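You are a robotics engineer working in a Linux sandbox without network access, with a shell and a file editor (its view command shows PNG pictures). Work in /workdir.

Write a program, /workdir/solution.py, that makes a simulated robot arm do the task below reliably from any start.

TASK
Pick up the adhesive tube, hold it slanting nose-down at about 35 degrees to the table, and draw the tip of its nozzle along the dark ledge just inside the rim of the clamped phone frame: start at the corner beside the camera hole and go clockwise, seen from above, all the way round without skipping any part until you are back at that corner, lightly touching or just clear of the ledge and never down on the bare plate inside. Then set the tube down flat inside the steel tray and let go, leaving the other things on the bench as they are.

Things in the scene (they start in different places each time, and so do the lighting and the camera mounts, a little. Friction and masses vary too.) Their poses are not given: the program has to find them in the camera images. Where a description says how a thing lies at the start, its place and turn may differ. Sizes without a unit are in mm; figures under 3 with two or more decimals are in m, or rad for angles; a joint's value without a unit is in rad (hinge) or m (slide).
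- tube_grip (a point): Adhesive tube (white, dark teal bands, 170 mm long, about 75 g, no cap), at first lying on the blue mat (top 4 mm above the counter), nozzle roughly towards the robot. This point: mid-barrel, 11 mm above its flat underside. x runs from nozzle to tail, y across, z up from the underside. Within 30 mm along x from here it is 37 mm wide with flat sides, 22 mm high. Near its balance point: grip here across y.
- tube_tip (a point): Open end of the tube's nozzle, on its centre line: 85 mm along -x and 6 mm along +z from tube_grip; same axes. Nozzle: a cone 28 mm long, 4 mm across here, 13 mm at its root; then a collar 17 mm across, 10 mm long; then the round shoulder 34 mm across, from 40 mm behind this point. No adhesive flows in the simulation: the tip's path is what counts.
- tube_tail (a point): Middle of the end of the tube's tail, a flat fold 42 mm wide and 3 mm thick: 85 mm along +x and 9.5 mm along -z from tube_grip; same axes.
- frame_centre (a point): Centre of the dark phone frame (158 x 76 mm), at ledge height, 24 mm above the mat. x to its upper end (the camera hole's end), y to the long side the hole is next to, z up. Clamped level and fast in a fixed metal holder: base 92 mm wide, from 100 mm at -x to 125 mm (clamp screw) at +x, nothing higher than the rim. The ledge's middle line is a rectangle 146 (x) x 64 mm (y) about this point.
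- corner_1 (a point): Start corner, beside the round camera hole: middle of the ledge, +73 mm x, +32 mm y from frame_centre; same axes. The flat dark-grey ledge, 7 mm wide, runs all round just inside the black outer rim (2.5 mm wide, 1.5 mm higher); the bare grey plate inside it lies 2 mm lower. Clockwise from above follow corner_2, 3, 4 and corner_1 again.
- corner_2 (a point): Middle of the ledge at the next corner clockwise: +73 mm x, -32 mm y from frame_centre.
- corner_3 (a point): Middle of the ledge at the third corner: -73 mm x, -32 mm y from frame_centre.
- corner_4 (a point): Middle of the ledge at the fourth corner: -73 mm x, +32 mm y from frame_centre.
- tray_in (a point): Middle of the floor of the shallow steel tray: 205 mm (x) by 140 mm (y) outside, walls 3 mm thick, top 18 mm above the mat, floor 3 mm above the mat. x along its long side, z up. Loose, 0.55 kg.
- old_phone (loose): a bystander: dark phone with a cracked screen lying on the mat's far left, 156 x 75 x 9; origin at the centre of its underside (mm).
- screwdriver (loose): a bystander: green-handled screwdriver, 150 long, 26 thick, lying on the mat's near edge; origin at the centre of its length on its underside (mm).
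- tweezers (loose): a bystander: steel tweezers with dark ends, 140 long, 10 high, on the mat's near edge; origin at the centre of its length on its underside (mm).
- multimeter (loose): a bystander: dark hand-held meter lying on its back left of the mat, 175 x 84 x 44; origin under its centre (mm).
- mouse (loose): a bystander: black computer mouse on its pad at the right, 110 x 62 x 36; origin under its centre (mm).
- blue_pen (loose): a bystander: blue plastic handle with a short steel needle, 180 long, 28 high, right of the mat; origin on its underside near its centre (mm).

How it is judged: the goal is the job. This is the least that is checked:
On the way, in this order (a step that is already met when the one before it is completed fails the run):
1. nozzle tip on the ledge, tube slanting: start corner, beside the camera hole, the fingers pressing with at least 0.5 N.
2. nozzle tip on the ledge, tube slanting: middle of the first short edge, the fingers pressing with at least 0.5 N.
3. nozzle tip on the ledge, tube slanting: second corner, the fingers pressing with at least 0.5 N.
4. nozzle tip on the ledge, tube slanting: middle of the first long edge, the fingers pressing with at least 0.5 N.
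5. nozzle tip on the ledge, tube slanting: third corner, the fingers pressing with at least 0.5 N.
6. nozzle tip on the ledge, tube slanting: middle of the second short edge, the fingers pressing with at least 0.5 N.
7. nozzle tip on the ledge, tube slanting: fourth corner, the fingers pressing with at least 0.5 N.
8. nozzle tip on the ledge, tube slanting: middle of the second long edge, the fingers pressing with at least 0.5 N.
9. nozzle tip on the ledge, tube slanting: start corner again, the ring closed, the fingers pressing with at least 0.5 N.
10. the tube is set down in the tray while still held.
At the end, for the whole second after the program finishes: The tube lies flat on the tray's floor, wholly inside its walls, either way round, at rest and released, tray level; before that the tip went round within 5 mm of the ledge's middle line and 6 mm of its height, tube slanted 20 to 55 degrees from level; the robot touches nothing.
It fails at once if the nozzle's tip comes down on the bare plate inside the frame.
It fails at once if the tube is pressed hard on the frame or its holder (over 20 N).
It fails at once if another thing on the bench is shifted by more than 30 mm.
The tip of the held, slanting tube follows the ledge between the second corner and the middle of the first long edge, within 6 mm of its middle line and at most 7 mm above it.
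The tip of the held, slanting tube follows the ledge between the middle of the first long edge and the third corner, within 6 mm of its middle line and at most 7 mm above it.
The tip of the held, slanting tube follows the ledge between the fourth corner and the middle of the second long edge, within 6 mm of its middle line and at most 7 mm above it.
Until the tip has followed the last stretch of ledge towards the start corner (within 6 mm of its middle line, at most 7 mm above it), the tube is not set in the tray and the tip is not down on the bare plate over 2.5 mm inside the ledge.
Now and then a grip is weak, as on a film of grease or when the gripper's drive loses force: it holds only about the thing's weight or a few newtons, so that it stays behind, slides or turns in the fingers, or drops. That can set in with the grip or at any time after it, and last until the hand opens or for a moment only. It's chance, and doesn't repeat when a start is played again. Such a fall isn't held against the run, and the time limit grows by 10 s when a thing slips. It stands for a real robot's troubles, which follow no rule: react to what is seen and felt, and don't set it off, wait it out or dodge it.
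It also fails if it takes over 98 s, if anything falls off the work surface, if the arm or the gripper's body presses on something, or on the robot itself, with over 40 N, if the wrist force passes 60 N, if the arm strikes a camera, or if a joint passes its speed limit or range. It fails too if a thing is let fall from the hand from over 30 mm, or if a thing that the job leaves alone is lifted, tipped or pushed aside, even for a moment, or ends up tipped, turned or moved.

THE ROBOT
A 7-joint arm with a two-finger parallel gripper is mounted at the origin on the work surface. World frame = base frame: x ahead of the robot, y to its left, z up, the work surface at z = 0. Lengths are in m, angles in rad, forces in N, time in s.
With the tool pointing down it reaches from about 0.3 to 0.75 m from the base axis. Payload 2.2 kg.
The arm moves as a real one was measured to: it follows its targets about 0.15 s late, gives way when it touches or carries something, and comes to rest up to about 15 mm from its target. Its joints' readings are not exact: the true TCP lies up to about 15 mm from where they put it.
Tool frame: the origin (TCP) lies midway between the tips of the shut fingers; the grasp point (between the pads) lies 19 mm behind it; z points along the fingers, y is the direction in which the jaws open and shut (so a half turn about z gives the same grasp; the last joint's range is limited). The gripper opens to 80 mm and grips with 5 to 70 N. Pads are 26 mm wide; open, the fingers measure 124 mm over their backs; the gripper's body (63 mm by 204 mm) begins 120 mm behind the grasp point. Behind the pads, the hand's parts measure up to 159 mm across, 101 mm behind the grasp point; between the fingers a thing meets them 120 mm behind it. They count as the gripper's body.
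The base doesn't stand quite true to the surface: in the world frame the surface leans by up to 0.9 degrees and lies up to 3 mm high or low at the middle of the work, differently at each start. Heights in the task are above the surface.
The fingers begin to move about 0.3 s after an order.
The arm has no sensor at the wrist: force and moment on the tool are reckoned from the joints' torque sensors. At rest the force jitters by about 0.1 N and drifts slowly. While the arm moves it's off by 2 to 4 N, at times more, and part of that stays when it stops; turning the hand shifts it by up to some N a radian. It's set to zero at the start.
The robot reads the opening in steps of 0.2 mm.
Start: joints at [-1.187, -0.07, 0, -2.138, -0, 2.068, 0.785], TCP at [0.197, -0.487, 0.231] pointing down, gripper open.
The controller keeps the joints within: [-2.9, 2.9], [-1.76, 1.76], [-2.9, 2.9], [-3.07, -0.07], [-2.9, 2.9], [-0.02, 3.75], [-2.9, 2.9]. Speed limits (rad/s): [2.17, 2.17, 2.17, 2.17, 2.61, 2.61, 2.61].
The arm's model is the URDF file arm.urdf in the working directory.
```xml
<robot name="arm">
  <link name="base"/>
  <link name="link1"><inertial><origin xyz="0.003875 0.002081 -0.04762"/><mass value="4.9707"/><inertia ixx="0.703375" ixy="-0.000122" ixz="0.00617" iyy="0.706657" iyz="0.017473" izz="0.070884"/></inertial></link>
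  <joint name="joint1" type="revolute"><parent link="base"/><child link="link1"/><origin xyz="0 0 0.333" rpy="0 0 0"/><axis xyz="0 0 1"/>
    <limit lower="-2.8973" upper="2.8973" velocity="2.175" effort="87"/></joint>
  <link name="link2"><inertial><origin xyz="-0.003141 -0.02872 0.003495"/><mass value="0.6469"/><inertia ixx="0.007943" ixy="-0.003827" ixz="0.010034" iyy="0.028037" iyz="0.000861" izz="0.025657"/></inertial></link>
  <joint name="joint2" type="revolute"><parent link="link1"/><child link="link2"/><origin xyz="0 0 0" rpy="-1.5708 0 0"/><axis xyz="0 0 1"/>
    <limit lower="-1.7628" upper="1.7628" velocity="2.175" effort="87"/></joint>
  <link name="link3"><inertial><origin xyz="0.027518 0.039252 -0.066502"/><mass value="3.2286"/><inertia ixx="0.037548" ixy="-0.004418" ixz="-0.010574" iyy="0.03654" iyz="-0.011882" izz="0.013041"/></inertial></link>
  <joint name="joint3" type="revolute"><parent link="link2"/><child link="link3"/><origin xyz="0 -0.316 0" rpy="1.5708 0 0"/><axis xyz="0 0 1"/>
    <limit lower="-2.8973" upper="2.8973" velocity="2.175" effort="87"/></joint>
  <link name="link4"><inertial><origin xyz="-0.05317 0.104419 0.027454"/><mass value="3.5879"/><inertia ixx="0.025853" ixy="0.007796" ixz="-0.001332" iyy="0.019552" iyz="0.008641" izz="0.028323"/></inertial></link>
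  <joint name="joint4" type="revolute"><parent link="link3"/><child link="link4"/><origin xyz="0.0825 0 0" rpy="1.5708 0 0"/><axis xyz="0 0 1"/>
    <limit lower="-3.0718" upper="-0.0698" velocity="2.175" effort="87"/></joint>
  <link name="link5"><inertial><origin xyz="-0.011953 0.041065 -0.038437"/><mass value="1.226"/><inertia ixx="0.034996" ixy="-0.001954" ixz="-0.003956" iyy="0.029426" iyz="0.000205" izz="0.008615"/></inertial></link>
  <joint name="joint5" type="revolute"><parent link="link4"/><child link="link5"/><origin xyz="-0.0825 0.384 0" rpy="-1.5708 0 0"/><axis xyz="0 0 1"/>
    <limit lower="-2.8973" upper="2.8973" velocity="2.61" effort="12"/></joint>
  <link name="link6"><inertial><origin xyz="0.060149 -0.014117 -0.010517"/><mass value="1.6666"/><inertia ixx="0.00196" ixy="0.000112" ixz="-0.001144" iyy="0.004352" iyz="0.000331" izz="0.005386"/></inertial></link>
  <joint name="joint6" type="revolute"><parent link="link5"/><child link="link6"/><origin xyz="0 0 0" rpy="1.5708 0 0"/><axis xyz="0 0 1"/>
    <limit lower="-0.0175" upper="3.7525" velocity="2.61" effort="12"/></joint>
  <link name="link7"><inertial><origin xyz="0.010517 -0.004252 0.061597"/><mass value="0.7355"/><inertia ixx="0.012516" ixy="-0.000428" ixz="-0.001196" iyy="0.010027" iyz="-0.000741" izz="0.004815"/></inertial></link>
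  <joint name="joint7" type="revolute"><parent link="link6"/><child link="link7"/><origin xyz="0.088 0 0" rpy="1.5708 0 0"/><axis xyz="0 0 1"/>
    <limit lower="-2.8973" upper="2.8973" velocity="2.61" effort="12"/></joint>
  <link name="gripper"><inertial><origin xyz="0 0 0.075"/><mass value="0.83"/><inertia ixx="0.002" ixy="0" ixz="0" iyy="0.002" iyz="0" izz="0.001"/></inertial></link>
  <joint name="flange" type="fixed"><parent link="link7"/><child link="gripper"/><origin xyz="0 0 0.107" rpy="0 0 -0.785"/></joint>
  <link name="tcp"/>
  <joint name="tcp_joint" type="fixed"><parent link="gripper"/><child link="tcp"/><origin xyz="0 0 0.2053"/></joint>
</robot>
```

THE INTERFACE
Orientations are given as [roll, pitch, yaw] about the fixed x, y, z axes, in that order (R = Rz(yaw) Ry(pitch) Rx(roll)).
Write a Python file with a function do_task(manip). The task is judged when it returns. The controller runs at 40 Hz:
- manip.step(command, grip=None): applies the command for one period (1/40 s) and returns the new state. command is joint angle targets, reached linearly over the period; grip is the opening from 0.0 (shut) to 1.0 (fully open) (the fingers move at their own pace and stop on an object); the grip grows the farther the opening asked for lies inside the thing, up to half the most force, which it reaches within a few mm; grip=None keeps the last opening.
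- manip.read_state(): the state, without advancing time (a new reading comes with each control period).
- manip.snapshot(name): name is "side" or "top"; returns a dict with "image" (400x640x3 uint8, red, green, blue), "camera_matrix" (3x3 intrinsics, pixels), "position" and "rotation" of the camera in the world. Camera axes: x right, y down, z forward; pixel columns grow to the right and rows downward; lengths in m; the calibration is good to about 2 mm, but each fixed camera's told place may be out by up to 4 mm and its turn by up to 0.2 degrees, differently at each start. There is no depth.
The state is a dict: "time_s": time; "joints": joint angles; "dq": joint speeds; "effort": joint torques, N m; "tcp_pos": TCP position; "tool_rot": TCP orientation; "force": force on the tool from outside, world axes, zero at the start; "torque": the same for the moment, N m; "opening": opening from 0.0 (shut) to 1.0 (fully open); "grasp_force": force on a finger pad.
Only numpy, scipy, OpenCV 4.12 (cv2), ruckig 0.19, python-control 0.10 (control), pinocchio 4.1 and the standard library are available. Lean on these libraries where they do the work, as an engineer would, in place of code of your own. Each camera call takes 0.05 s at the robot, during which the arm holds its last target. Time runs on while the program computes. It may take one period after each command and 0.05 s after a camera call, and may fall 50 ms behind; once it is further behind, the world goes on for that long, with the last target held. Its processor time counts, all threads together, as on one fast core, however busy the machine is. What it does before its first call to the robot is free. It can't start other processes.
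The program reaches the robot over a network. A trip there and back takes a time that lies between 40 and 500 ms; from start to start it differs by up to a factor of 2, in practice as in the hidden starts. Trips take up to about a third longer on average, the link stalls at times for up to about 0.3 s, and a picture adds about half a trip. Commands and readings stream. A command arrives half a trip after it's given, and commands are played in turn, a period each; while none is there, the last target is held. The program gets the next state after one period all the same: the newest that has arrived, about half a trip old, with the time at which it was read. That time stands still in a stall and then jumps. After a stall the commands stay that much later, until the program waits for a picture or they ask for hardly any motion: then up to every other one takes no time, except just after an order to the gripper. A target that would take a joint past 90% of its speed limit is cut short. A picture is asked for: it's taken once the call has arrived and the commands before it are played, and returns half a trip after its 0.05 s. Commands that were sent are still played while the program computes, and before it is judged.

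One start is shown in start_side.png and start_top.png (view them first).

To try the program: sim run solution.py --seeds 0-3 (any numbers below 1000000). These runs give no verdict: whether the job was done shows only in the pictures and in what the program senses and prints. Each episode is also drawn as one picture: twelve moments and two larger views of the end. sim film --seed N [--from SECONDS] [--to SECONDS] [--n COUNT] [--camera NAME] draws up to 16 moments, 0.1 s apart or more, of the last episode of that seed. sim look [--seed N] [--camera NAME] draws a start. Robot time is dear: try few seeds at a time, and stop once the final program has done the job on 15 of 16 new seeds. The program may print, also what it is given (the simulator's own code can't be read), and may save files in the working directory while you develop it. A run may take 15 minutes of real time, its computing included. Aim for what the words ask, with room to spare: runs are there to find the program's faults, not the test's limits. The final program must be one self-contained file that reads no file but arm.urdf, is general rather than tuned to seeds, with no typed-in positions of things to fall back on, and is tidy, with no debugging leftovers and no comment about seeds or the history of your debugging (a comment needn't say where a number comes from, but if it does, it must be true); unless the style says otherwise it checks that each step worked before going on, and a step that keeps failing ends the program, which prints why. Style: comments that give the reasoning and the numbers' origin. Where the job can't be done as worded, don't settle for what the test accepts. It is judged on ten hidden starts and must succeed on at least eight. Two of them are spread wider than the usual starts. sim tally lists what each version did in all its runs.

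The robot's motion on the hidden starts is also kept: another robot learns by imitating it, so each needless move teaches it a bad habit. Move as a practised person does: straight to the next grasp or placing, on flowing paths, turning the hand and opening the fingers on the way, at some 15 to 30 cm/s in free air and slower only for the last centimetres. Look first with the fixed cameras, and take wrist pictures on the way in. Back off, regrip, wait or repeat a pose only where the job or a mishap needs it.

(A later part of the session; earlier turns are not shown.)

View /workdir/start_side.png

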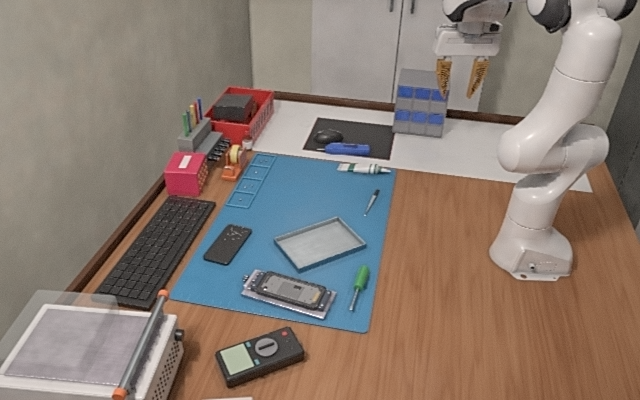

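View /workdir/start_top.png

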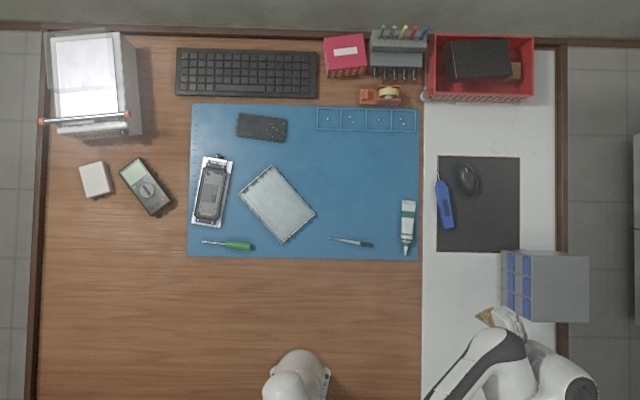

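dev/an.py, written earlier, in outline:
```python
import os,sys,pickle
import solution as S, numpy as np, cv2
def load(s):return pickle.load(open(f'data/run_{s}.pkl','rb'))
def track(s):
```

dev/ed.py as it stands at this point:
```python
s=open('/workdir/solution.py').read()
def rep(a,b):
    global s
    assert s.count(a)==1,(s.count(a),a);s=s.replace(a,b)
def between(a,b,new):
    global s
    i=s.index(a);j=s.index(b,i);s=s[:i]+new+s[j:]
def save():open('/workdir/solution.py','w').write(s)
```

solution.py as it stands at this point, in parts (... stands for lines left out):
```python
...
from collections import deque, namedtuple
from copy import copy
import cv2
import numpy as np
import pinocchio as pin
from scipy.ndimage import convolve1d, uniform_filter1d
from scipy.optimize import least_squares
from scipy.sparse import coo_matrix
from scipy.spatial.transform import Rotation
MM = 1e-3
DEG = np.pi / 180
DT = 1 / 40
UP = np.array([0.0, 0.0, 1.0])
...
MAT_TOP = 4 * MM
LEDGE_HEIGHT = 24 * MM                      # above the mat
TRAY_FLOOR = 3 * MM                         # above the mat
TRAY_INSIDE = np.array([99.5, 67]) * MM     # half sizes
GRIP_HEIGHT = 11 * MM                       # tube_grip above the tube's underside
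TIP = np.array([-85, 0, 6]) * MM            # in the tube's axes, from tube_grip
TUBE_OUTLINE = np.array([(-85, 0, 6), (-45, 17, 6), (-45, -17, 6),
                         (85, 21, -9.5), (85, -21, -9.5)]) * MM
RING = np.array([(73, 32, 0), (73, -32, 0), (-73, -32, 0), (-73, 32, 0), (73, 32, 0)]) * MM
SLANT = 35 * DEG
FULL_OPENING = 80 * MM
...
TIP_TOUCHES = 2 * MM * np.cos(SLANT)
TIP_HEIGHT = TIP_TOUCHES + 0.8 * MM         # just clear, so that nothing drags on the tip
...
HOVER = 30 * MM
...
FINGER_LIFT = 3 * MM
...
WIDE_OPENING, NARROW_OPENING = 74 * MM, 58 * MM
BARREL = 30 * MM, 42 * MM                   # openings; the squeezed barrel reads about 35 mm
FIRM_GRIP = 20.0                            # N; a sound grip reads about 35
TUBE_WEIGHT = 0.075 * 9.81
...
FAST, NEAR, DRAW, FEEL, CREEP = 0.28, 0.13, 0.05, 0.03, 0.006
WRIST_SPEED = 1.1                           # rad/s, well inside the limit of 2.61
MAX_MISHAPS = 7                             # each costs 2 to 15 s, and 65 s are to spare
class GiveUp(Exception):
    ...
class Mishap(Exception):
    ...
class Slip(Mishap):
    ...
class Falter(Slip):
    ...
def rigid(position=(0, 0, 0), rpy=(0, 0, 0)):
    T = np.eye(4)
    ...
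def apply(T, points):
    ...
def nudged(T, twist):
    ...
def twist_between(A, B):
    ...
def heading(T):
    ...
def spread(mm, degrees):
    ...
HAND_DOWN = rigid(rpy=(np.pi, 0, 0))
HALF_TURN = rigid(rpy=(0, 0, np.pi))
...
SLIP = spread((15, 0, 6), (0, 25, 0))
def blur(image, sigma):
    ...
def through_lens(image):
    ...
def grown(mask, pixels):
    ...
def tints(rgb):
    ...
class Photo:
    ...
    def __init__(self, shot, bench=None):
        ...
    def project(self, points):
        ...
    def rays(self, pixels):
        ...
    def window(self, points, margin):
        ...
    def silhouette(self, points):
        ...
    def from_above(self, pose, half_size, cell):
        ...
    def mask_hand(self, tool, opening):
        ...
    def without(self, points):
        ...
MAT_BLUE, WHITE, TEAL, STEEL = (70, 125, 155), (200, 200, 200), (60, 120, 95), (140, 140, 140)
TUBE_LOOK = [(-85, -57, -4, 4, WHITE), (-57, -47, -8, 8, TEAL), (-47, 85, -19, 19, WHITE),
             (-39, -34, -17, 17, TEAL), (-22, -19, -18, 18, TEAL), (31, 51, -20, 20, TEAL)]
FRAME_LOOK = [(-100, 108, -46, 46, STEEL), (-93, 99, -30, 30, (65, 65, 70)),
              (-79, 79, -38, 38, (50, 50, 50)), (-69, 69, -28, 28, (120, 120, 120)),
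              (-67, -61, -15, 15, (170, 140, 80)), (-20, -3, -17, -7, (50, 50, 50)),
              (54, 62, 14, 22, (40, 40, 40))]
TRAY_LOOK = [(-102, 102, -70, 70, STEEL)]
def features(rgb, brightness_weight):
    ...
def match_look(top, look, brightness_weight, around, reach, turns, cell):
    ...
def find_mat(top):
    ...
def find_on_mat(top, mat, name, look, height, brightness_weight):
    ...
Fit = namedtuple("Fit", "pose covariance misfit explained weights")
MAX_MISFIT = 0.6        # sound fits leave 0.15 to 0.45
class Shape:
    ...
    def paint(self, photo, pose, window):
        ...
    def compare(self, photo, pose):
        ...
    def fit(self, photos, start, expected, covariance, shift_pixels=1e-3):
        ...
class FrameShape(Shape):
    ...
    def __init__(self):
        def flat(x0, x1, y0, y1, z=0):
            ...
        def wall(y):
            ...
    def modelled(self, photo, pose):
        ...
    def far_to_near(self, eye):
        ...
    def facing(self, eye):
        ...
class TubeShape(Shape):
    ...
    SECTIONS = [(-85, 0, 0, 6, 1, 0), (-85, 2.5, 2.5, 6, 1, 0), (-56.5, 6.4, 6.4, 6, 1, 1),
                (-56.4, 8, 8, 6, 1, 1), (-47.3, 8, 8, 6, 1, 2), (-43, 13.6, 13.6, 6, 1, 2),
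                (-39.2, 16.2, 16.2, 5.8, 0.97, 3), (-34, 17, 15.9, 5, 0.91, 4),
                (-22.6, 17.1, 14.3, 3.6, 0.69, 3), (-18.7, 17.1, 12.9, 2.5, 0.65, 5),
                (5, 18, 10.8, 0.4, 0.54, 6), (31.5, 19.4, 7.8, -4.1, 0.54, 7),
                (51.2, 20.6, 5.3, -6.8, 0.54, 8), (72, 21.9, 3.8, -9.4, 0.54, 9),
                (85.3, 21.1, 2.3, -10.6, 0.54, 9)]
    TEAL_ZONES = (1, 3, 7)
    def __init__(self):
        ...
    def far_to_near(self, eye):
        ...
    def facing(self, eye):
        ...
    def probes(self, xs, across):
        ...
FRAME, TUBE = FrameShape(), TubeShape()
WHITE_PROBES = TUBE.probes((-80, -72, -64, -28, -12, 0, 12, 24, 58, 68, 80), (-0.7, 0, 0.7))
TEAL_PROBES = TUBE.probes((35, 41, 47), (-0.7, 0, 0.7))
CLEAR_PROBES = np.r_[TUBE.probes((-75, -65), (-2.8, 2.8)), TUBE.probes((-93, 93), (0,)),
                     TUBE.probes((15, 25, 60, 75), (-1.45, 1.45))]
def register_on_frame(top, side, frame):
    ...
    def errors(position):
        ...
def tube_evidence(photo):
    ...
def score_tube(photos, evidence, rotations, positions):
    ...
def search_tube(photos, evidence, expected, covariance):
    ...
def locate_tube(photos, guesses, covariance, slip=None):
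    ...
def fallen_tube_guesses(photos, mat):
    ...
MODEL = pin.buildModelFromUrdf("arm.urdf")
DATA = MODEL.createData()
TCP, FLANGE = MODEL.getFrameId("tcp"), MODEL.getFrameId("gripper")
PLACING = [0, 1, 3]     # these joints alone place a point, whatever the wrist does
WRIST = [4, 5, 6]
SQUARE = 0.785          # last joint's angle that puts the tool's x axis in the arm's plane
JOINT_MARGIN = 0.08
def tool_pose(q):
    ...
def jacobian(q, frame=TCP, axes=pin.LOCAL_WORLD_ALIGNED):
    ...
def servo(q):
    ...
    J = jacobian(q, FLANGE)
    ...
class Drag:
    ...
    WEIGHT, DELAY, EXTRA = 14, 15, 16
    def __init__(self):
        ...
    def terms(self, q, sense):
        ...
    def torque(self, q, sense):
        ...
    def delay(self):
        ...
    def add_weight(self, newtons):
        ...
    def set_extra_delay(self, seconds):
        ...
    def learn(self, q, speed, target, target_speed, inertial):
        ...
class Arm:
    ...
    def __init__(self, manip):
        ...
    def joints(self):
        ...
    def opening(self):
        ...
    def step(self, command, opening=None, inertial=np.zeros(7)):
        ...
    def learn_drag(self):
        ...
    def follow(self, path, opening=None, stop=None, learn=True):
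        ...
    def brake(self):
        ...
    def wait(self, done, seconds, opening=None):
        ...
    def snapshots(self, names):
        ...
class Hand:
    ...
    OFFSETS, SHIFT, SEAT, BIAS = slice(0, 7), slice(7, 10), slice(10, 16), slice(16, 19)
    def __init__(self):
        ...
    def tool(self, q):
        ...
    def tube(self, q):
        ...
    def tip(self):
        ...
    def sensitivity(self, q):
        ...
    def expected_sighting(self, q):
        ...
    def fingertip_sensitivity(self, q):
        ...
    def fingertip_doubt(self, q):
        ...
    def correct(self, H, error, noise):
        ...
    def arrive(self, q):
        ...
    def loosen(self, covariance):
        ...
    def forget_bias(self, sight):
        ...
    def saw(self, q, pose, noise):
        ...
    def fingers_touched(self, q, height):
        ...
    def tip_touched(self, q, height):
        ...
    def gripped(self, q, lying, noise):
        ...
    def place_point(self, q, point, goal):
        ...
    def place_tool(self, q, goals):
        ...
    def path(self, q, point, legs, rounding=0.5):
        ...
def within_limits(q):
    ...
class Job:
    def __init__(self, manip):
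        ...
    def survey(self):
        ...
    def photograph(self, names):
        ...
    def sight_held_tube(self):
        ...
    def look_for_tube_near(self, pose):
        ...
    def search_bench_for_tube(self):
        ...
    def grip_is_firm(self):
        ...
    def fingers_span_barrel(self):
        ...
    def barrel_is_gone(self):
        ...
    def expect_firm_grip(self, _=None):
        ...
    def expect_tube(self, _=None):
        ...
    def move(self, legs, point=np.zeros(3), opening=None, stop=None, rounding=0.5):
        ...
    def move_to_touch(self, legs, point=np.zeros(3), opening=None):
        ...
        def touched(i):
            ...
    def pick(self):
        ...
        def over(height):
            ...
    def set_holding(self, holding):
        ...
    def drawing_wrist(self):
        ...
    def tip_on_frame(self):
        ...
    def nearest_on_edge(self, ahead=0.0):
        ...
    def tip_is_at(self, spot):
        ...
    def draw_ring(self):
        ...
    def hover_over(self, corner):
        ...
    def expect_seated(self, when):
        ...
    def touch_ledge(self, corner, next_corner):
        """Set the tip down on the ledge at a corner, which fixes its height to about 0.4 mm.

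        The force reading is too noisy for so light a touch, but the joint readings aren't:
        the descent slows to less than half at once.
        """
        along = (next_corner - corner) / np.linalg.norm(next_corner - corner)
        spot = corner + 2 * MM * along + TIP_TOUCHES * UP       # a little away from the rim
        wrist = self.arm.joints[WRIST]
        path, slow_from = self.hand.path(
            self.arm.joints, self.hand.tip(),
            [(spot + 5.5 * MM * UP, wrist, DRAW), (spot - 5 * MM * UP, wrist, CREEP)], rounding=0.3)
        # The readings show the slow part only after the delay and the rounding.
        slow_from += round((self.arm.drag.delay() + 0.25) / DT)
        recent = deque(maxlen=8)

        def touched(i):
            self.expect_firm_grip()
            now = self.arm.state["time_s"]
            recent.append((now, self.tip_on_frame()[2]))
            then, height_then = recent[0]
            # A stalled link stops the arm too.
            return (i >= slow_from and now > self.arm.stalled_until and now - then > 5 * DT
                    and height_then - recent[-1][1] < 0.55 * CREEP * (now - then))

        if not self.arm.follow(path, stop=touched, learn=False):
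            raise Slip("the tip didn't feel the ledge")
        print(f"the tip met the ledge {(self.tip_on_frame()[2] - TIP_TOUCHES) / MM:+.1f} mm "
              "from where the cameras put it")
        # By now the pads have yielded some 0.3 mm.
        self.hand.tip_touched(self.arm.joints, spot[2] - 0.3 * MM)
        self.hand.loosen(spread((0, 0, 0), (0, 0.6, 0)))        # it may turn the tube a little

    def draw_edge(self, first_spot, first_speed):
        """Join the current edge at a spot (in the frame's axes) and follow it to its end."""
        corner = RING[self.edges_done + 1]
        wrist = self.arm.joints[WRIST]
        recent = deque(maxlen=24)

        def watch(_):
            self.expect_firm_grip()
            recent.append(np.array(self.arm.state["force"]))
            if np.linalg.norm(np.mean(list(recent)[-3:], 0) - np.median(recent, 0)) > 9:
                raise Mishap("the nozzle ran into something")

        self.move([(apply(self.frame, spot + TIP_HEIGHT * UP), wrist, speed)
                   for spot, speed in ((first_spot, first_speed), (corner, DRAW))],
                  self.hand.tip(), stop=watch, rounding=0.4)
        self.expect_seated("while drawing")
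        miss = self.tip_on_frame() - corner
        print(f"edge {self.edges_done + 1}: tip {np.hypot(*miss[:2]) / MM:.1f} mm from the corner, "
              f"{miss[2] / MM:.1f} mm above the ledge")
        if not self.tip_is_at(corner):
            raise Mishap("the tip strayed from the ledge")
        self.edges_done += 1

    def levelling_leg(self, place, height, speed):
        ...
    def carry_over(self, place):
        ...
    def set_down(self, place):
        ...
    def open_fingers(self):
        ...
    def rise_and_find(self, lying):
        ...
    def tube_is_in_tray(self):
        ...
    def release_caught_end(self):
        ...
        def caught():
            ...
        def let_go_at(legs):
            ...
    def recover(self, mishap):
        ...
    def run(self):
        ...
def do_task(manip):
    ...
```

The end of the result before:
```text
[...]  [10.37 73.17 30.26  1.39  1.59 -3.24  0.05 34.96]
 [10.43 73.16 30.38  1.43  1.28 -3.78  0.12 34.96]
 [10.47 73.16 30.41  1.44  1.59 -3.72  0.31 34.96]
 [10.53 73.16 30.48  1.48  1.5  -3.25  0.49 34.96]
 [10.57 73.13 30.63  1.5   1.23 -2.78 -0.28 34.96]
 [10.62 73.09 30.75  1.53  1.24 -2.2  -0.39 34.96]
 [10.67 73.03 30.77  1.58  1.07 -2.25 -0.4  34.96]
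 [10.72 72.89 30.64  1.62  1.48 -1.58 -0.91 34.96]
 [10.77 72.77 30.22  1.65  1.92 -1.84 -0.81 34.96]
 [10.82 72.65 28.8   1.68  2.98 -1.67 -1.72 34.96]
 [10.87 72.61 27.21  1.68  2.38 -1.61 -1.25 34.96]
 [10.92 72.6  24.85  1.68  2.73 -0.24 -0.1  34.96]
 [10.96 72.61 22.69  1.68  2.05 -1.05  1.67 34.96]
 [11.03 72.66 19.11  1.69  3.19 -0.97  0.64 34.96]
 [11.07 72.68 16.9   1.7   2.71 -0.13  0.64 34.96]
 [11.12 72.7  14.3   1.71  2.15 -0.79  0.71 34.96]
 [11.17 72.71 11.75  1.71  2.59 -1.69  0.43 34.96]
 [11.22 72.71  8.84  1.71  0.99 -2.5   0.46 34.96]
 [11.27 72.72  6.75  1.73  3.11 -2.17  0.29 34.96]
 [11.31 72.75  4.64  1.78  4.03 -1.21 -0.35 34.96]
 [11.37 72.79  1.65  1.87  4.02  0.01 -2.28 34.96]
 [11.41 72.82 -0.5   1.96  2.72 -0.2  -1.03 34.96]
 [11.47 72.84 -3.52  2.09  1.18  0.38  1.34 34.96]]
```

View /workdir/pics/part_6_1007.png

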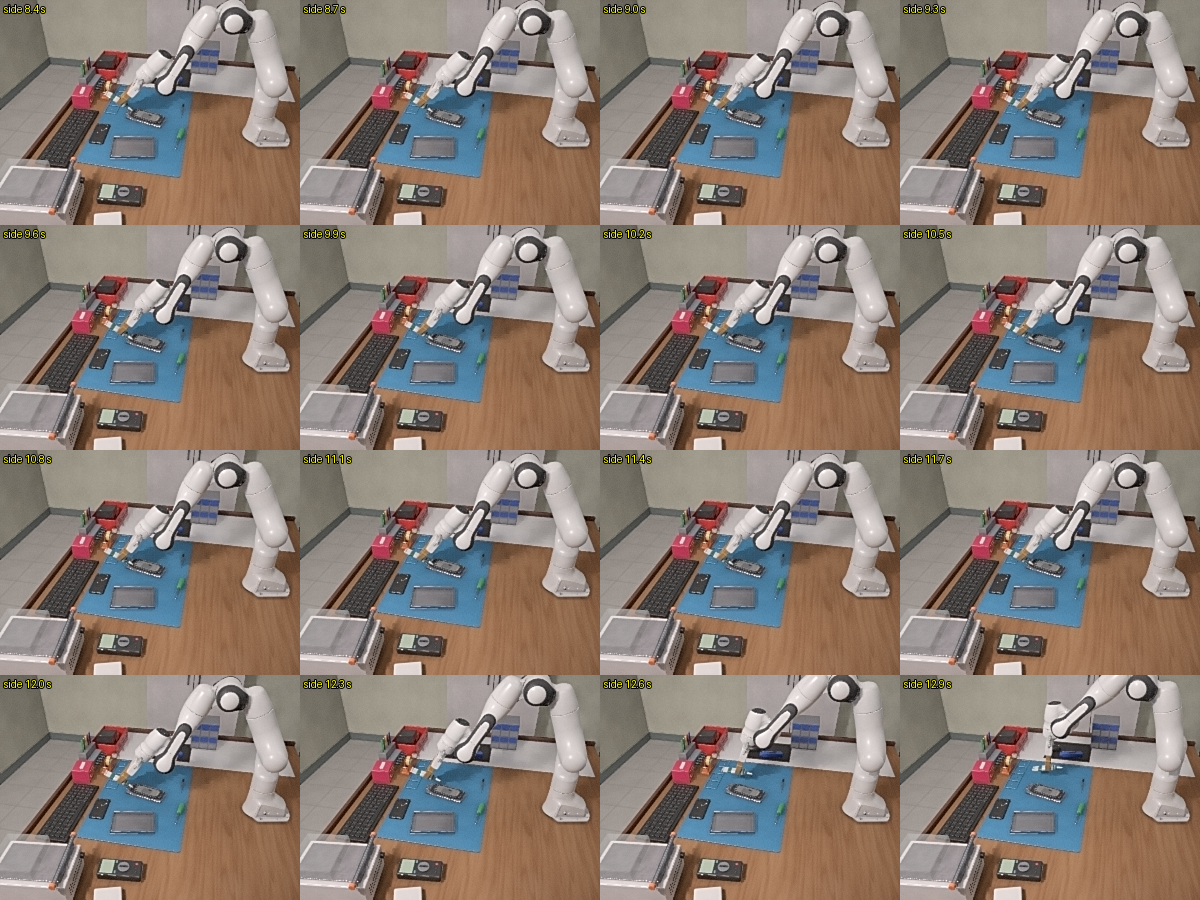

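```bash
cd /workdir && export OMP_NUM_THREADS=1 OPENBLAS_NUM_THREADS=1; cat > dev/t10.py <<'E'
from an import *
import matplotlib; matplotlib.use('Agg'); import matplotlib.pyplot as plt
C=[]
for s in eval(sys.argv[1]):
    L,J=load(s);inv=np.linalg.inv(J['frame']);h=S.Hand()
    for k,e in enumerate(L):
        if e[0]=='saw':h.offsets,h.shift,h.seat=e[6:9]
        if e[0]=='path':kp=k
        if e[0]=='est':
            z=lambda q:S.apply(inv@h.tube(q),S.TIP)[2]*1e3-1.64
            path,dx=L[kp][1:3];st=[x[1] for x in L[kp:k] if x[0]=='step'];n=len(st);st+=[x[1] for x in L[k:k+40] if x[0]=='step'][:28]
            t=np.array([x['time_s'] for x in st]);t-=t[0]
            C.append((s,t,np.array([z(x['joints']) for x in st]),n,np.array([z(q) for q in path]),dx[15],np.array([x['force'][2] for x in st])))
            h.offsets,h.shift,h.seat=e[1:4]
f,a=plt.subplots(4,5,figsize=(20,14))
for x,(s,t,z,n,p,d,F) in zip(a.ravel(),C):
    x.plot(t,z,'.-');x.plot(t[n-1],z[n-1],'ro');x.plot(np.arange(len(p))/40+d,p,'k');x.plot(t,F-np.median(F[:n]),'g',lw=.6);x.set_ylim(-4,9);x.set_xlim(.5,2.8);x.set_title(s);x.grid()
plt.tight_layout();plt.savefig('m.png',dpi=85)
E
python3 dev/t10.py "[1007,8,9,10,11,12,13,14,15,16,17,27,32,45,51]"
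```

View /workdir/m.png

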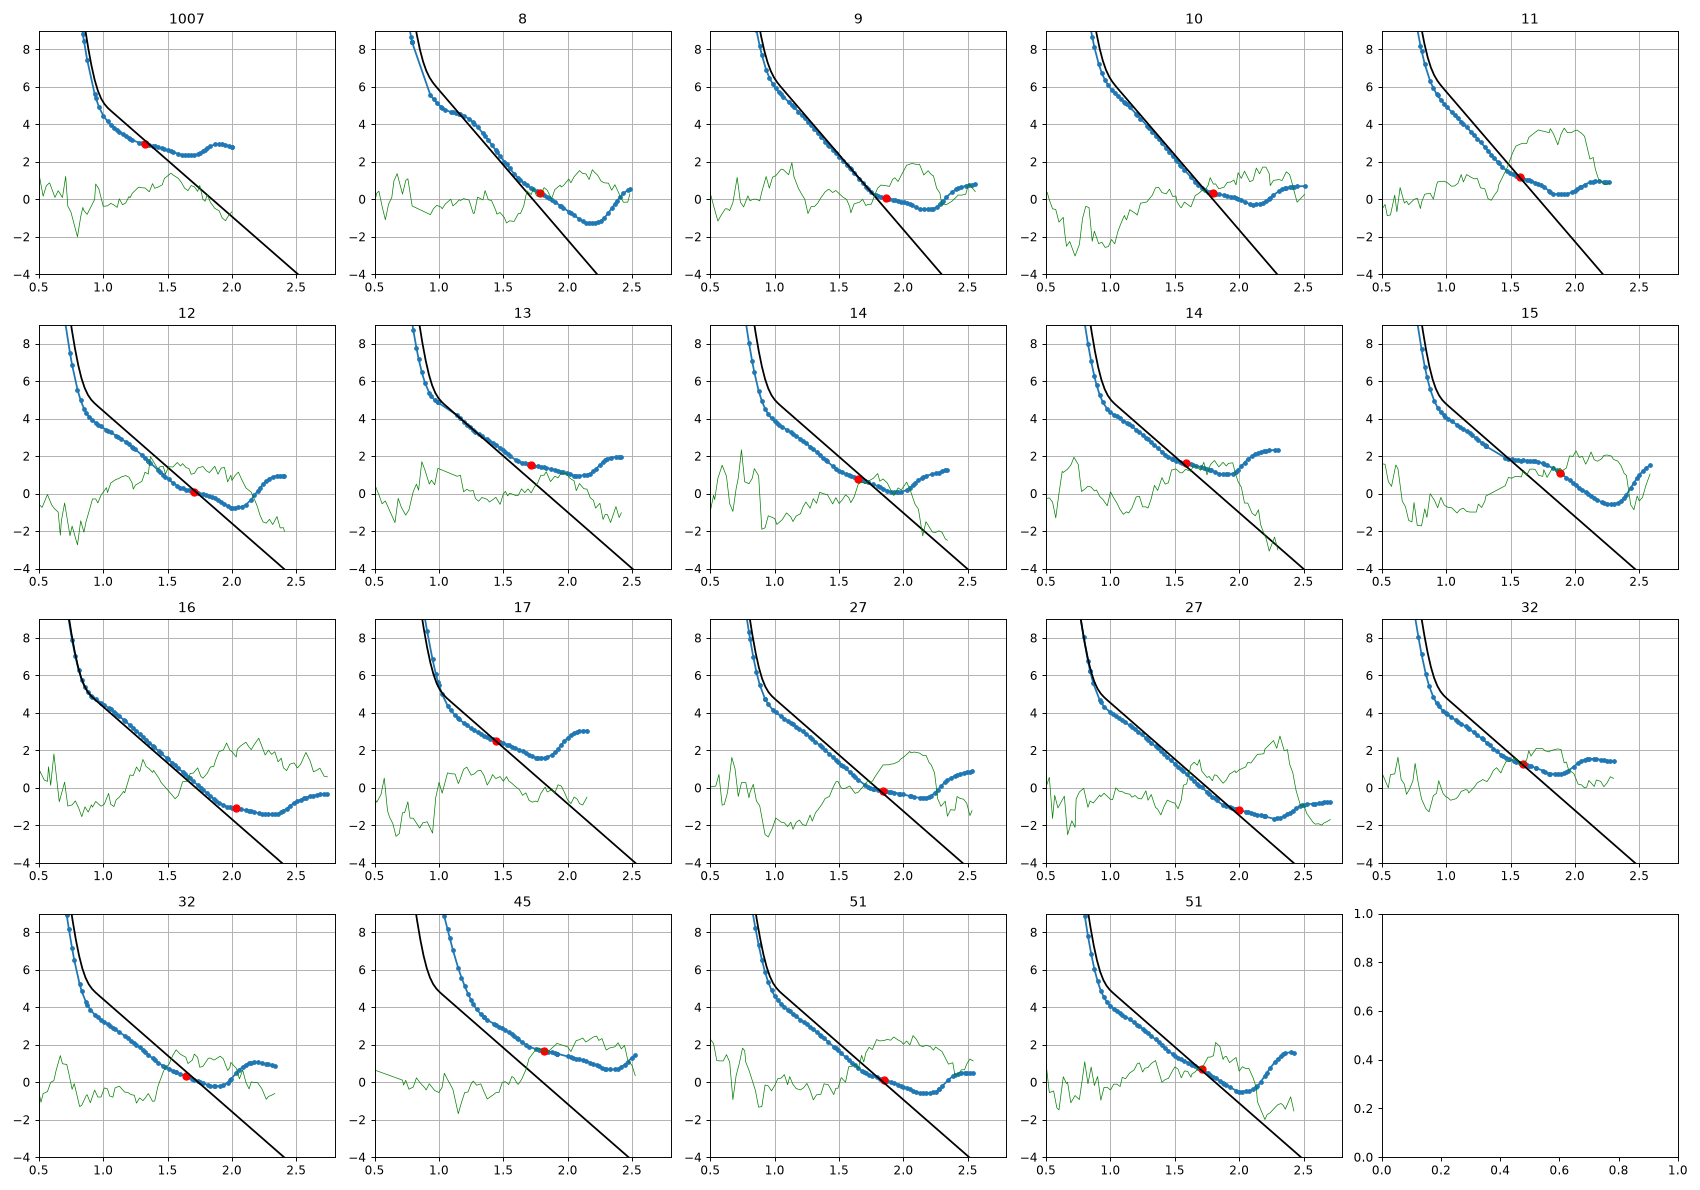

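```bash
cd /workdir && cat > dev/e.py <<'E'
import sys;sys.path.insert(0,'dev')
from ed import *
rep('''        wrist = self.arm.joints[WRIST]
        path, slow_from = self.hand.path(
            self.arm.joints, self.hand.tip(),
            [(spot + 5.5 * MM * UP, wrist, DRAW), (spot - 5 * MM * UP, wrist, CREEP)], rounding=0.3)''',
'''        wrist = self.arm.joints[WRIST]
        # The cameras miss the height by up to about 3.5 mm, and slowing down takes 2.5 mm.
        path, slow_from = self.hand.path(
            self.arm.joints, self.hand.tip(),
            [(spot + 8 * MM * UP, wrist, DRAW), (spot - 5 * MM * UP, wrist, CREEP)], rounding=0.3)''')
save()
E
python3 dev/e.py; awk 'length>100' solution.py; sim run solution.py --seeds 2000-2005 | sed 's/ (forces smoothed.*limit)//' | grep -v "printed:"
```

```text
seed 2000: ran (31.99 s, 0.95 s of it while the program computed)
  peaks: {'wrist_N': 9.83, 'joint_speed': 0.38}
    the tip met the ledge -0.5 mm from where the cameras put it
    edge 1: tip 0.1 mm from the corner, 2.8 mm above the ledge
    edge 2: tip 0.2 mm from the corner, 2.6 mm above the ledge
    edge 3: tip 0.4 mm from the corner, 2.3 mm above the ledge
    edge 4: tip 0.6 mm from the corner, 2.8 mm above the ledge
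    the tube lies 12 mm from the tray's nearest wall
    done
seed 2001: ran (31.7 s, 0.99 s of it while the program computed)
  peaks: {'wrist_N': 12.25, 'joint_speed': 0.42}
    the tip met the ledge +0.6 mm from where the cameras put it
    edge 1: tip 0.5 mm from the corner, 3.0 mm above the ledge
    edge 2: tip 0.3 mm from the corner, 2.9 mm above the ledge
    edge 3: tip 0.2 mm from the corner, 2.4 mm above the ledge
    edge 4: tip 0.3 mm from the corner, 2.7 mm above the ledge
    the tube lies 8 mm from the tray's nearest wall
    done
seed 2002: ran (31.09 s, 1.43 s of it while the program computed)
  peaks: {'wrist_N': 8.23, 'joint_speed': 0.43}
    the tip met the ledge +0.8 mm from where the cameras put it
    edge 1: tip 0.3 mm from the corner, 2.6 mm above the ledge
    edge 2: tip 0.7 mm from the corner, 2.8 mm above the ledge
    edge 3: tip 0.5 mm from the corner, 1.9 mm above the ledge
    edge 4: tip 0.3 mm from the corner, 2.4 mm above the ledge
    the tube lies 14 mm from the tray's nearest wall
    done
seed 2003: ran (31.85 s, 1.43 s of it while the program computed)
  peaks: {'wrist_N': 14.13, 'joint_speed': 0.41}
    the tip met the ledge +2.4 mm from where the cameras put it
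    edge 1: tip 2.1 mm from the corner, 2.9 mm above the ledge
    edge 2: tip 0.8 mm from the corner, 2.9 mm above the ledge
    edge 3: tip 0.2 mm from the corner, 3.1 mm above the ledge
    edge 4: tip 0.3 mm from the corner, 2.1 mm above the ledge
    the tube lies 12 mm from the tray's nearest wall
    done
seed 2004: ran (31.46 s, 1.17 s of it while the program computed)
  peaks: {'wrist_N': 14.96, 'joint_speed': 0.42}
    the tip met the ledge +0.1 mm from where the cameras put it
    edge 1: tip 1.4 mm from the corner, 1.1 mm above the ledge
    edge 2: tip 1.6 mm from the corner, 3.1 mm above the ledge
    edge 3: tip 0.3 mm from the corner, 2.5 mm above the ledge
    edge 4: tip 0.1 mm from the corner, 2.6 mm above the ledge
    the tube lies 12 mm from the tray's nearest wall
    done
seed 2005: ran (30.41 s, 1.26 s of it while the program computed)
  peaks: {'wrist_N': 12.34, 'joint_speed': 0.44}
    the tip met the ledge +2.5 mm from where the cameras put it
    edge 1: tip 0.8 mm from the corner, 2.8 mm above the ledge
    edge 2: tip 0.9 mm from the corner, 2.2 mm above the ledge
    edge 3: tip 0.5 mm from the corner, 2.5 mm above the ledge
    edge 4: tip 0.3 mm from the corner, 2.4 mm above the ledge
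    the tube lies 11 mm from the tray's nearest wall
    done
seed 2000 drawn, picture: /workdir/pics/film_138_2000.png
seed 2001 drawn, picture: /workdir/pics/film_138_2001.png
seed 2002 drawn, picture: /workdir/pics/film_138_2002.png
seed 2003 drawn, picture: /workdir/pics/film_138_2003.png
seed 2004 drawn, picture: /workdir/pics/film_138_2004.png
seed 2005 drawn, picture: /workdir/pics/film_138_2005.png
6 run
```

```bash
cd /workdir && sim run solution.py --seeds 2006-2010 | sed 's/ (forces smoothed.*limit)//' | grep -v "printed:"
```

```text
seed 2006: ran (30.62 s, 1.12 s of it while the program computed)
  peaks: {'wrist_N': 11.09, 'joint_speed': 0.43}
    the tip met the ledge -0.6 mm from where the cameras put it
    edge 1: tip 0.5 mm from the corner, 2.9 mm above the ledge
    edge 2: tip 0.3 mm from the corner, 3.5 mm above the ledge
    edge 3: tip 0.4 mm from the corner, 2.0 mm above the ledge
    edge 4: tip 0.3 mm from the corner, 2.0 mm above the ledge
    the tube lies 12 mm from the tray's nearest wall
    done
seed 2007: ran (31.2 s, 1.46 s of it while the program computed)
  peaks: {'wrist_N': 13.92, 'joint_speed': 0.42}
    the tip met the ledge +2.2 mm from where the cameras put it
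    edge 1: tip 0.1 mm from the corner, 2.7 mm above the ledge
    edge 2: tip 1.1 mm from the corner, 2.1 mm above the ledge
    edge 3: tip 0.8 mm from the corner, 2.6 mm above the ledge
    edge 4: tip 0.4 mm from the corner, 2.5 mm above the ledge
    the tube lies 11 mm from the tray's nearest wall
    done
seed 2008: ran (32.37 s, 1.44 s of it while the program computed)
  peaks: {'wrist_N': 12.44, 'joint_speed': 0.39}
    the tip met the ledge +1.3 mm from where the cameras put it
    edge 1: tip 0.7 mm from the corner, 3.2 mm above the ledge
    edge 2: tip 0.8 mm from the corner, 3.7 mm above the ledge
    edge 3: tip 0.3 mm from the corner, 2.4 mm above the ledge
    edge 4: tip 0.0 mm from the corner, 2.0 mm above the ledge
    the tube lies 11 mm from the tray's nearest wall
    done
seed 2009: ran (32.76 s, 1.36 s of it while the program computed)
  peaks: {'wrist_N': 13.17, 'joint_speed': 0.43}
    the tip met the ledge +1.1 mm from where the cameras put it
    edge 1: tip 0.7 mm from the corner, 1.4 mm above the ledge
    edge 2: tip 1.4 mm from the corner, 3.9 mm above the ledge
    edge 3: tip 0.6 mm from the corner, 2.2 mm above the ledge
    edge 4: tip 0.3 mm from the corner, 2.3 mm above the ledge
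    the tube lies 11 mm from the tray's nearest wall
    done
seed 2010: ran (30.72 s, 1.57 s of it while the program computed)
  peaks: {'wrist_N': 11.6, 'joint_speed': 0.43}
    the tip met the ledge +1.3 mm from where the cameras put it
    edge 1: tip 1.2 mm from the corner, 2.4 mm above the ledge
    edge 2: tip 0.1 mm from the corner, 3.4 mm above the ledge
    edge 3: tip 0.4 mm from the corner, 2.2 mm above the ledge
    edge 4: tip 0.7 mm from the corner, 2.9 mm above the ledge
    the tube lies 12 mm from the tray's nearest wall
    done
seed 2006 drawn, picture: /workdir/pics/film_143_2006.png
seed 2007 drawn, picture: /workdir/pics/film_143_2007.png
seed 2008 drawn, picture: /workdir/pics/film_143_2008.png
seed 2009 drawn, picture: /workdir/pics/film_143_2009.png
seed 2010 drawn, picture: /workdir/pics/film_143_2010.png
5 run
```

```bash
cd /workdir && sim run solution.py --seeds 2011-2015 | sed 's/ (forces smoothed.*limit)//' | grep -v "printed:"; sim tally | tail -8; python3 - <<'E'
import cv2,glob,numpy as np
fs=sorted(glob.glob('/workdir/pics/film_*_20[01][0-9].png'),key=lambda f:f[-8:])
T=[]
for f in fs:
    im=cv2.imread(f)[675:,600:][130:370,120:440].copy();cv2.putText(im,f[-8:-4],(4,18),0,.6,(0,255,255),2);T.append(cv2.resize(im,None,fx=1.3,fy=1.3))
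cv2.imwrite('/workdir/m.png',np.vstack([np.hstack(T[i:i+4]) for i in range(0,16,4)]))
E
```

View /workdir/m.png

```text
seed 2011: ran (31.08 s, 1.25 s of it while the program computed)
  peaks: {'wrist_N': 12.25, 'joint_speed': 0.44}
    the tip met the ledge +1.8 mm from where the cameras put it
    edge 1: tip 1.9 mm from the corner, 2.2 mm above the ledge
    edge 2: tip 1.2 mm from the corner, 3.0 mm above the ledge
    edge 3: tip 0.4 mm from the corner, 2.4 mm above the ledge
    edge 4: tip 1.0 mm from the corner, 1.9 mm above the ledge
    the tube lies 13 mm from the tray's nearest wall
    done
seed 2012: ran (32.68 s, 1.15 s of it while the program computed)
  peaks: {'wrist_N': 13.73, 'joint_speed': 0.35}
    the tip met the ledge -0.1 mm from where the cameras put it
    edge 1: tip 0.1 mm from the corner, 3.1 mm above the ledge
    edge 2: tip 1.1 mm from the corner, 2.7 mm above the ledge
    edge 3: tip 0.5 mm from the corner, 2.0 mm above the ledge
    edge 4: tip 0.7 mm from the corner, 2.4 mm above the ledge
    the tube lies 14 mm from the tray's nearest wall
    done
seed 2013: ran (31.55 s, 1.4 s of it while the program computed)
  peaks: {'wrist_N': 10.22, 'joint_speed': 0.31}
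    the tip met the ledge +0.9 mm from where the cameras put it
    edge 1: tip 0.9 mm from the corner, 2.1 mm above the ledge
    edge 2: tip 1.5 mm from the corner, 3.0 mm above the ledge
    edge 3: tip 0.3 mm from the corner, 2.8 mm above the ledge
    edge 4: tip 1.5 mm from the corner, 2.4 mm above the ledge
    the tube lies 12 mm from the tray's nearest wall
    done
seed 2014: ran (31.42 s, 1.23 s of it while the program computed)
  peaks: {'wrist_N': 11.37, 'joint_speed': 0.42}
    the tip met the ledge +0.3 mm from where the cameras put it
    edge 1: tip 1.0 mm from the corner, 2.9 mm above the ledge
    edge 2: tip 0.4 mm from the corner, 2.8 mm above the ledge
    edge 3: tip 1.2 mm from the corner, 3.1 mm above the ledge
    edge 4: tip 0.5 mm from the corner, 2.3 mm above the ledge
    the tube lies 13 mm from the tray's nearest wall
    done
seed 2015: ran (30.54 s, 0.87 s of it while the program computed)
  peaks: {'wrist_N': 12.69, 'joint_speed': 0.34}
    the tip met the ledge -0.0 mm from where the cameras put it
    edge 1: tip 0.1 mm from the corner, 2.6 mm above the ledge
    edge 2: tip 1.0 mm from the corner, 3.3 mm above the ledge
    edge 3: tip 0.4 mm from the corner, 2.4 mm above the ledge
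    edge 4: tip 0.5 mm from the corner, 3.1 mm above the ledge
    the tube lies 12 mm from the tray's nearest wall
    done
seed 2011 drawn, picture: /workdir/pics/film_148_2011.png
seed 2012 drawn, picture: /workdir/pics/film_148_2012.png
seed 2013 drawn, picture: /workdir/pics/film_148_2013.png
seed 2014 drawn, picture: /workdir/pics/film_148_2014.png
seed 2015 drawn, picture: /workdir/pics/film_148_2015.png
5 run
version 9, dev/run.py: 6 runs, on seeds 12-17; peak wrist force 17 N, highest fall 52 mm, largest shift of a thing to be left alone 0 mm
version 10, dev/run.py: 5 runs, on seeds 12,14,27,32,51; peak wrist force 15 N, highest fall 49 mm, largest shift of a thing to be left alone 74 mm
version 11, dev/run.py: 1 runs, on seeds 14; peak wrist force 11 N, highest fall 9 mm, largest shift of a thing to be left alone 0 mm
version 12, dev/run.py: 2 runs, on seeds 12,45; peak wrist force 13 N, highest fall 11 mm, largest shift of a thing to be left alone 0 mm
version 13, dev/run.py: 2 runs, on seeds 12,15; peak wrist force 12 N, highest fall 0 mm, largest shift of a thing to be left alone 0 mm
version 14, solution.py: 11 runs, on seeds 1000-1010; peak wrist force 16 N, highest fall 0 mm, largest shift of a thing to be left alone 0 mm
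version 15, dev/run.py: 1 runs, on seeds 1007; peak wrist force 13 N, highest fall 0 mm, largest shift of a thing to be left alone 0 mm
version 16, solution.py as it stands: 16 runs, on seeds 2000-2015; peak wrist force 15 N, highest fall 0 mm, largest shift of a thing to be left alone 0 mm
```

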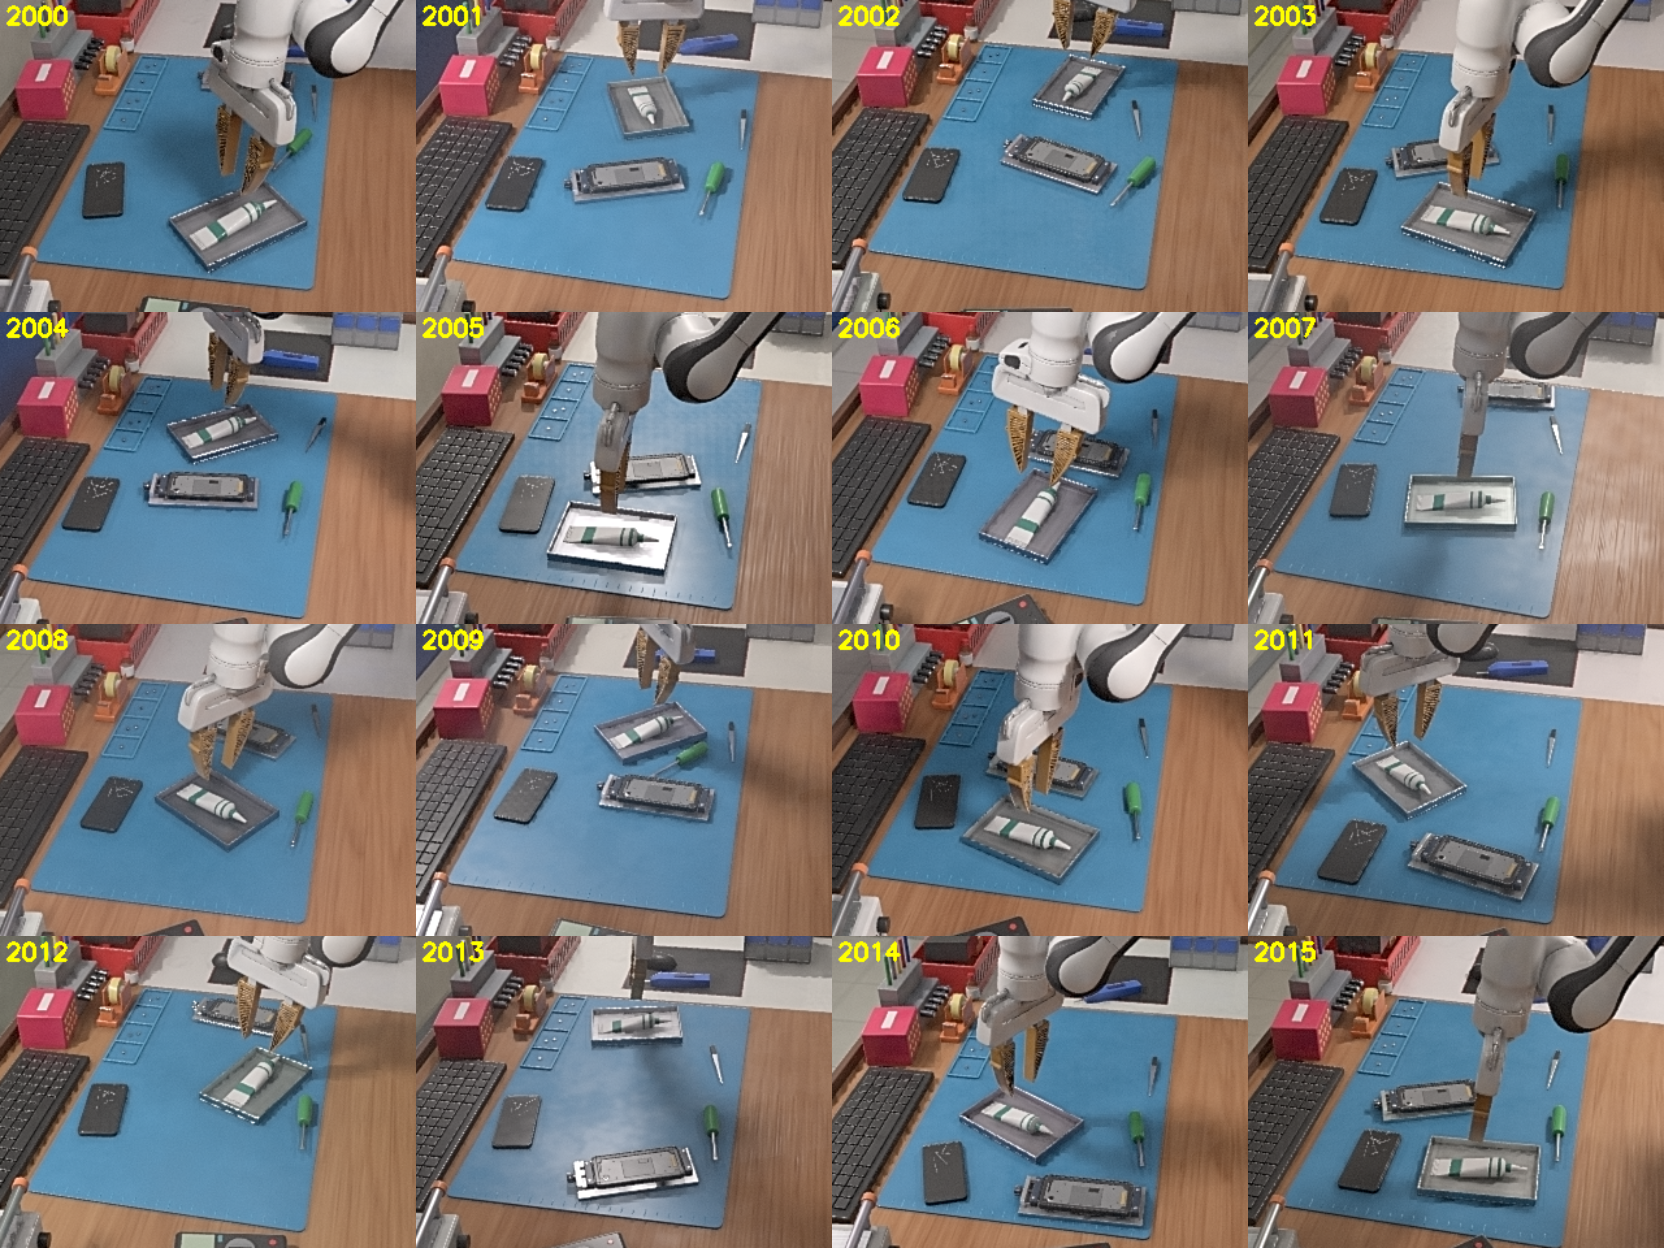

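```bash
cd /workdir && grep -n -i -E "seed|debug|todo|pickle|open\(" solution.py; grep -n "^import\|^from" solution.py; wc -l solution.py; rm -rf __pycache__ m.png o.txt; sim tally | tail -1
```

```text
16:from collections import deque, namedtuple
17:from copy import copy
19:import cv2
20:import numpy as np
21:import pinocchio as pin
22:from scipy.ndimage import convolve1d, uniform_filter1d
23:from scipy.optimize import least_squares
24:from scipy.sparse import coo_matrix
25:from scipy.spatial.transform import Rotation
1400 solution.py
version 16, solution.py as it stands: 16 runs, on seeds 2000-2015; peak wrist force 15 N, highest fall 0 mm, largest shift of a thing to be left alone 0 mm
```

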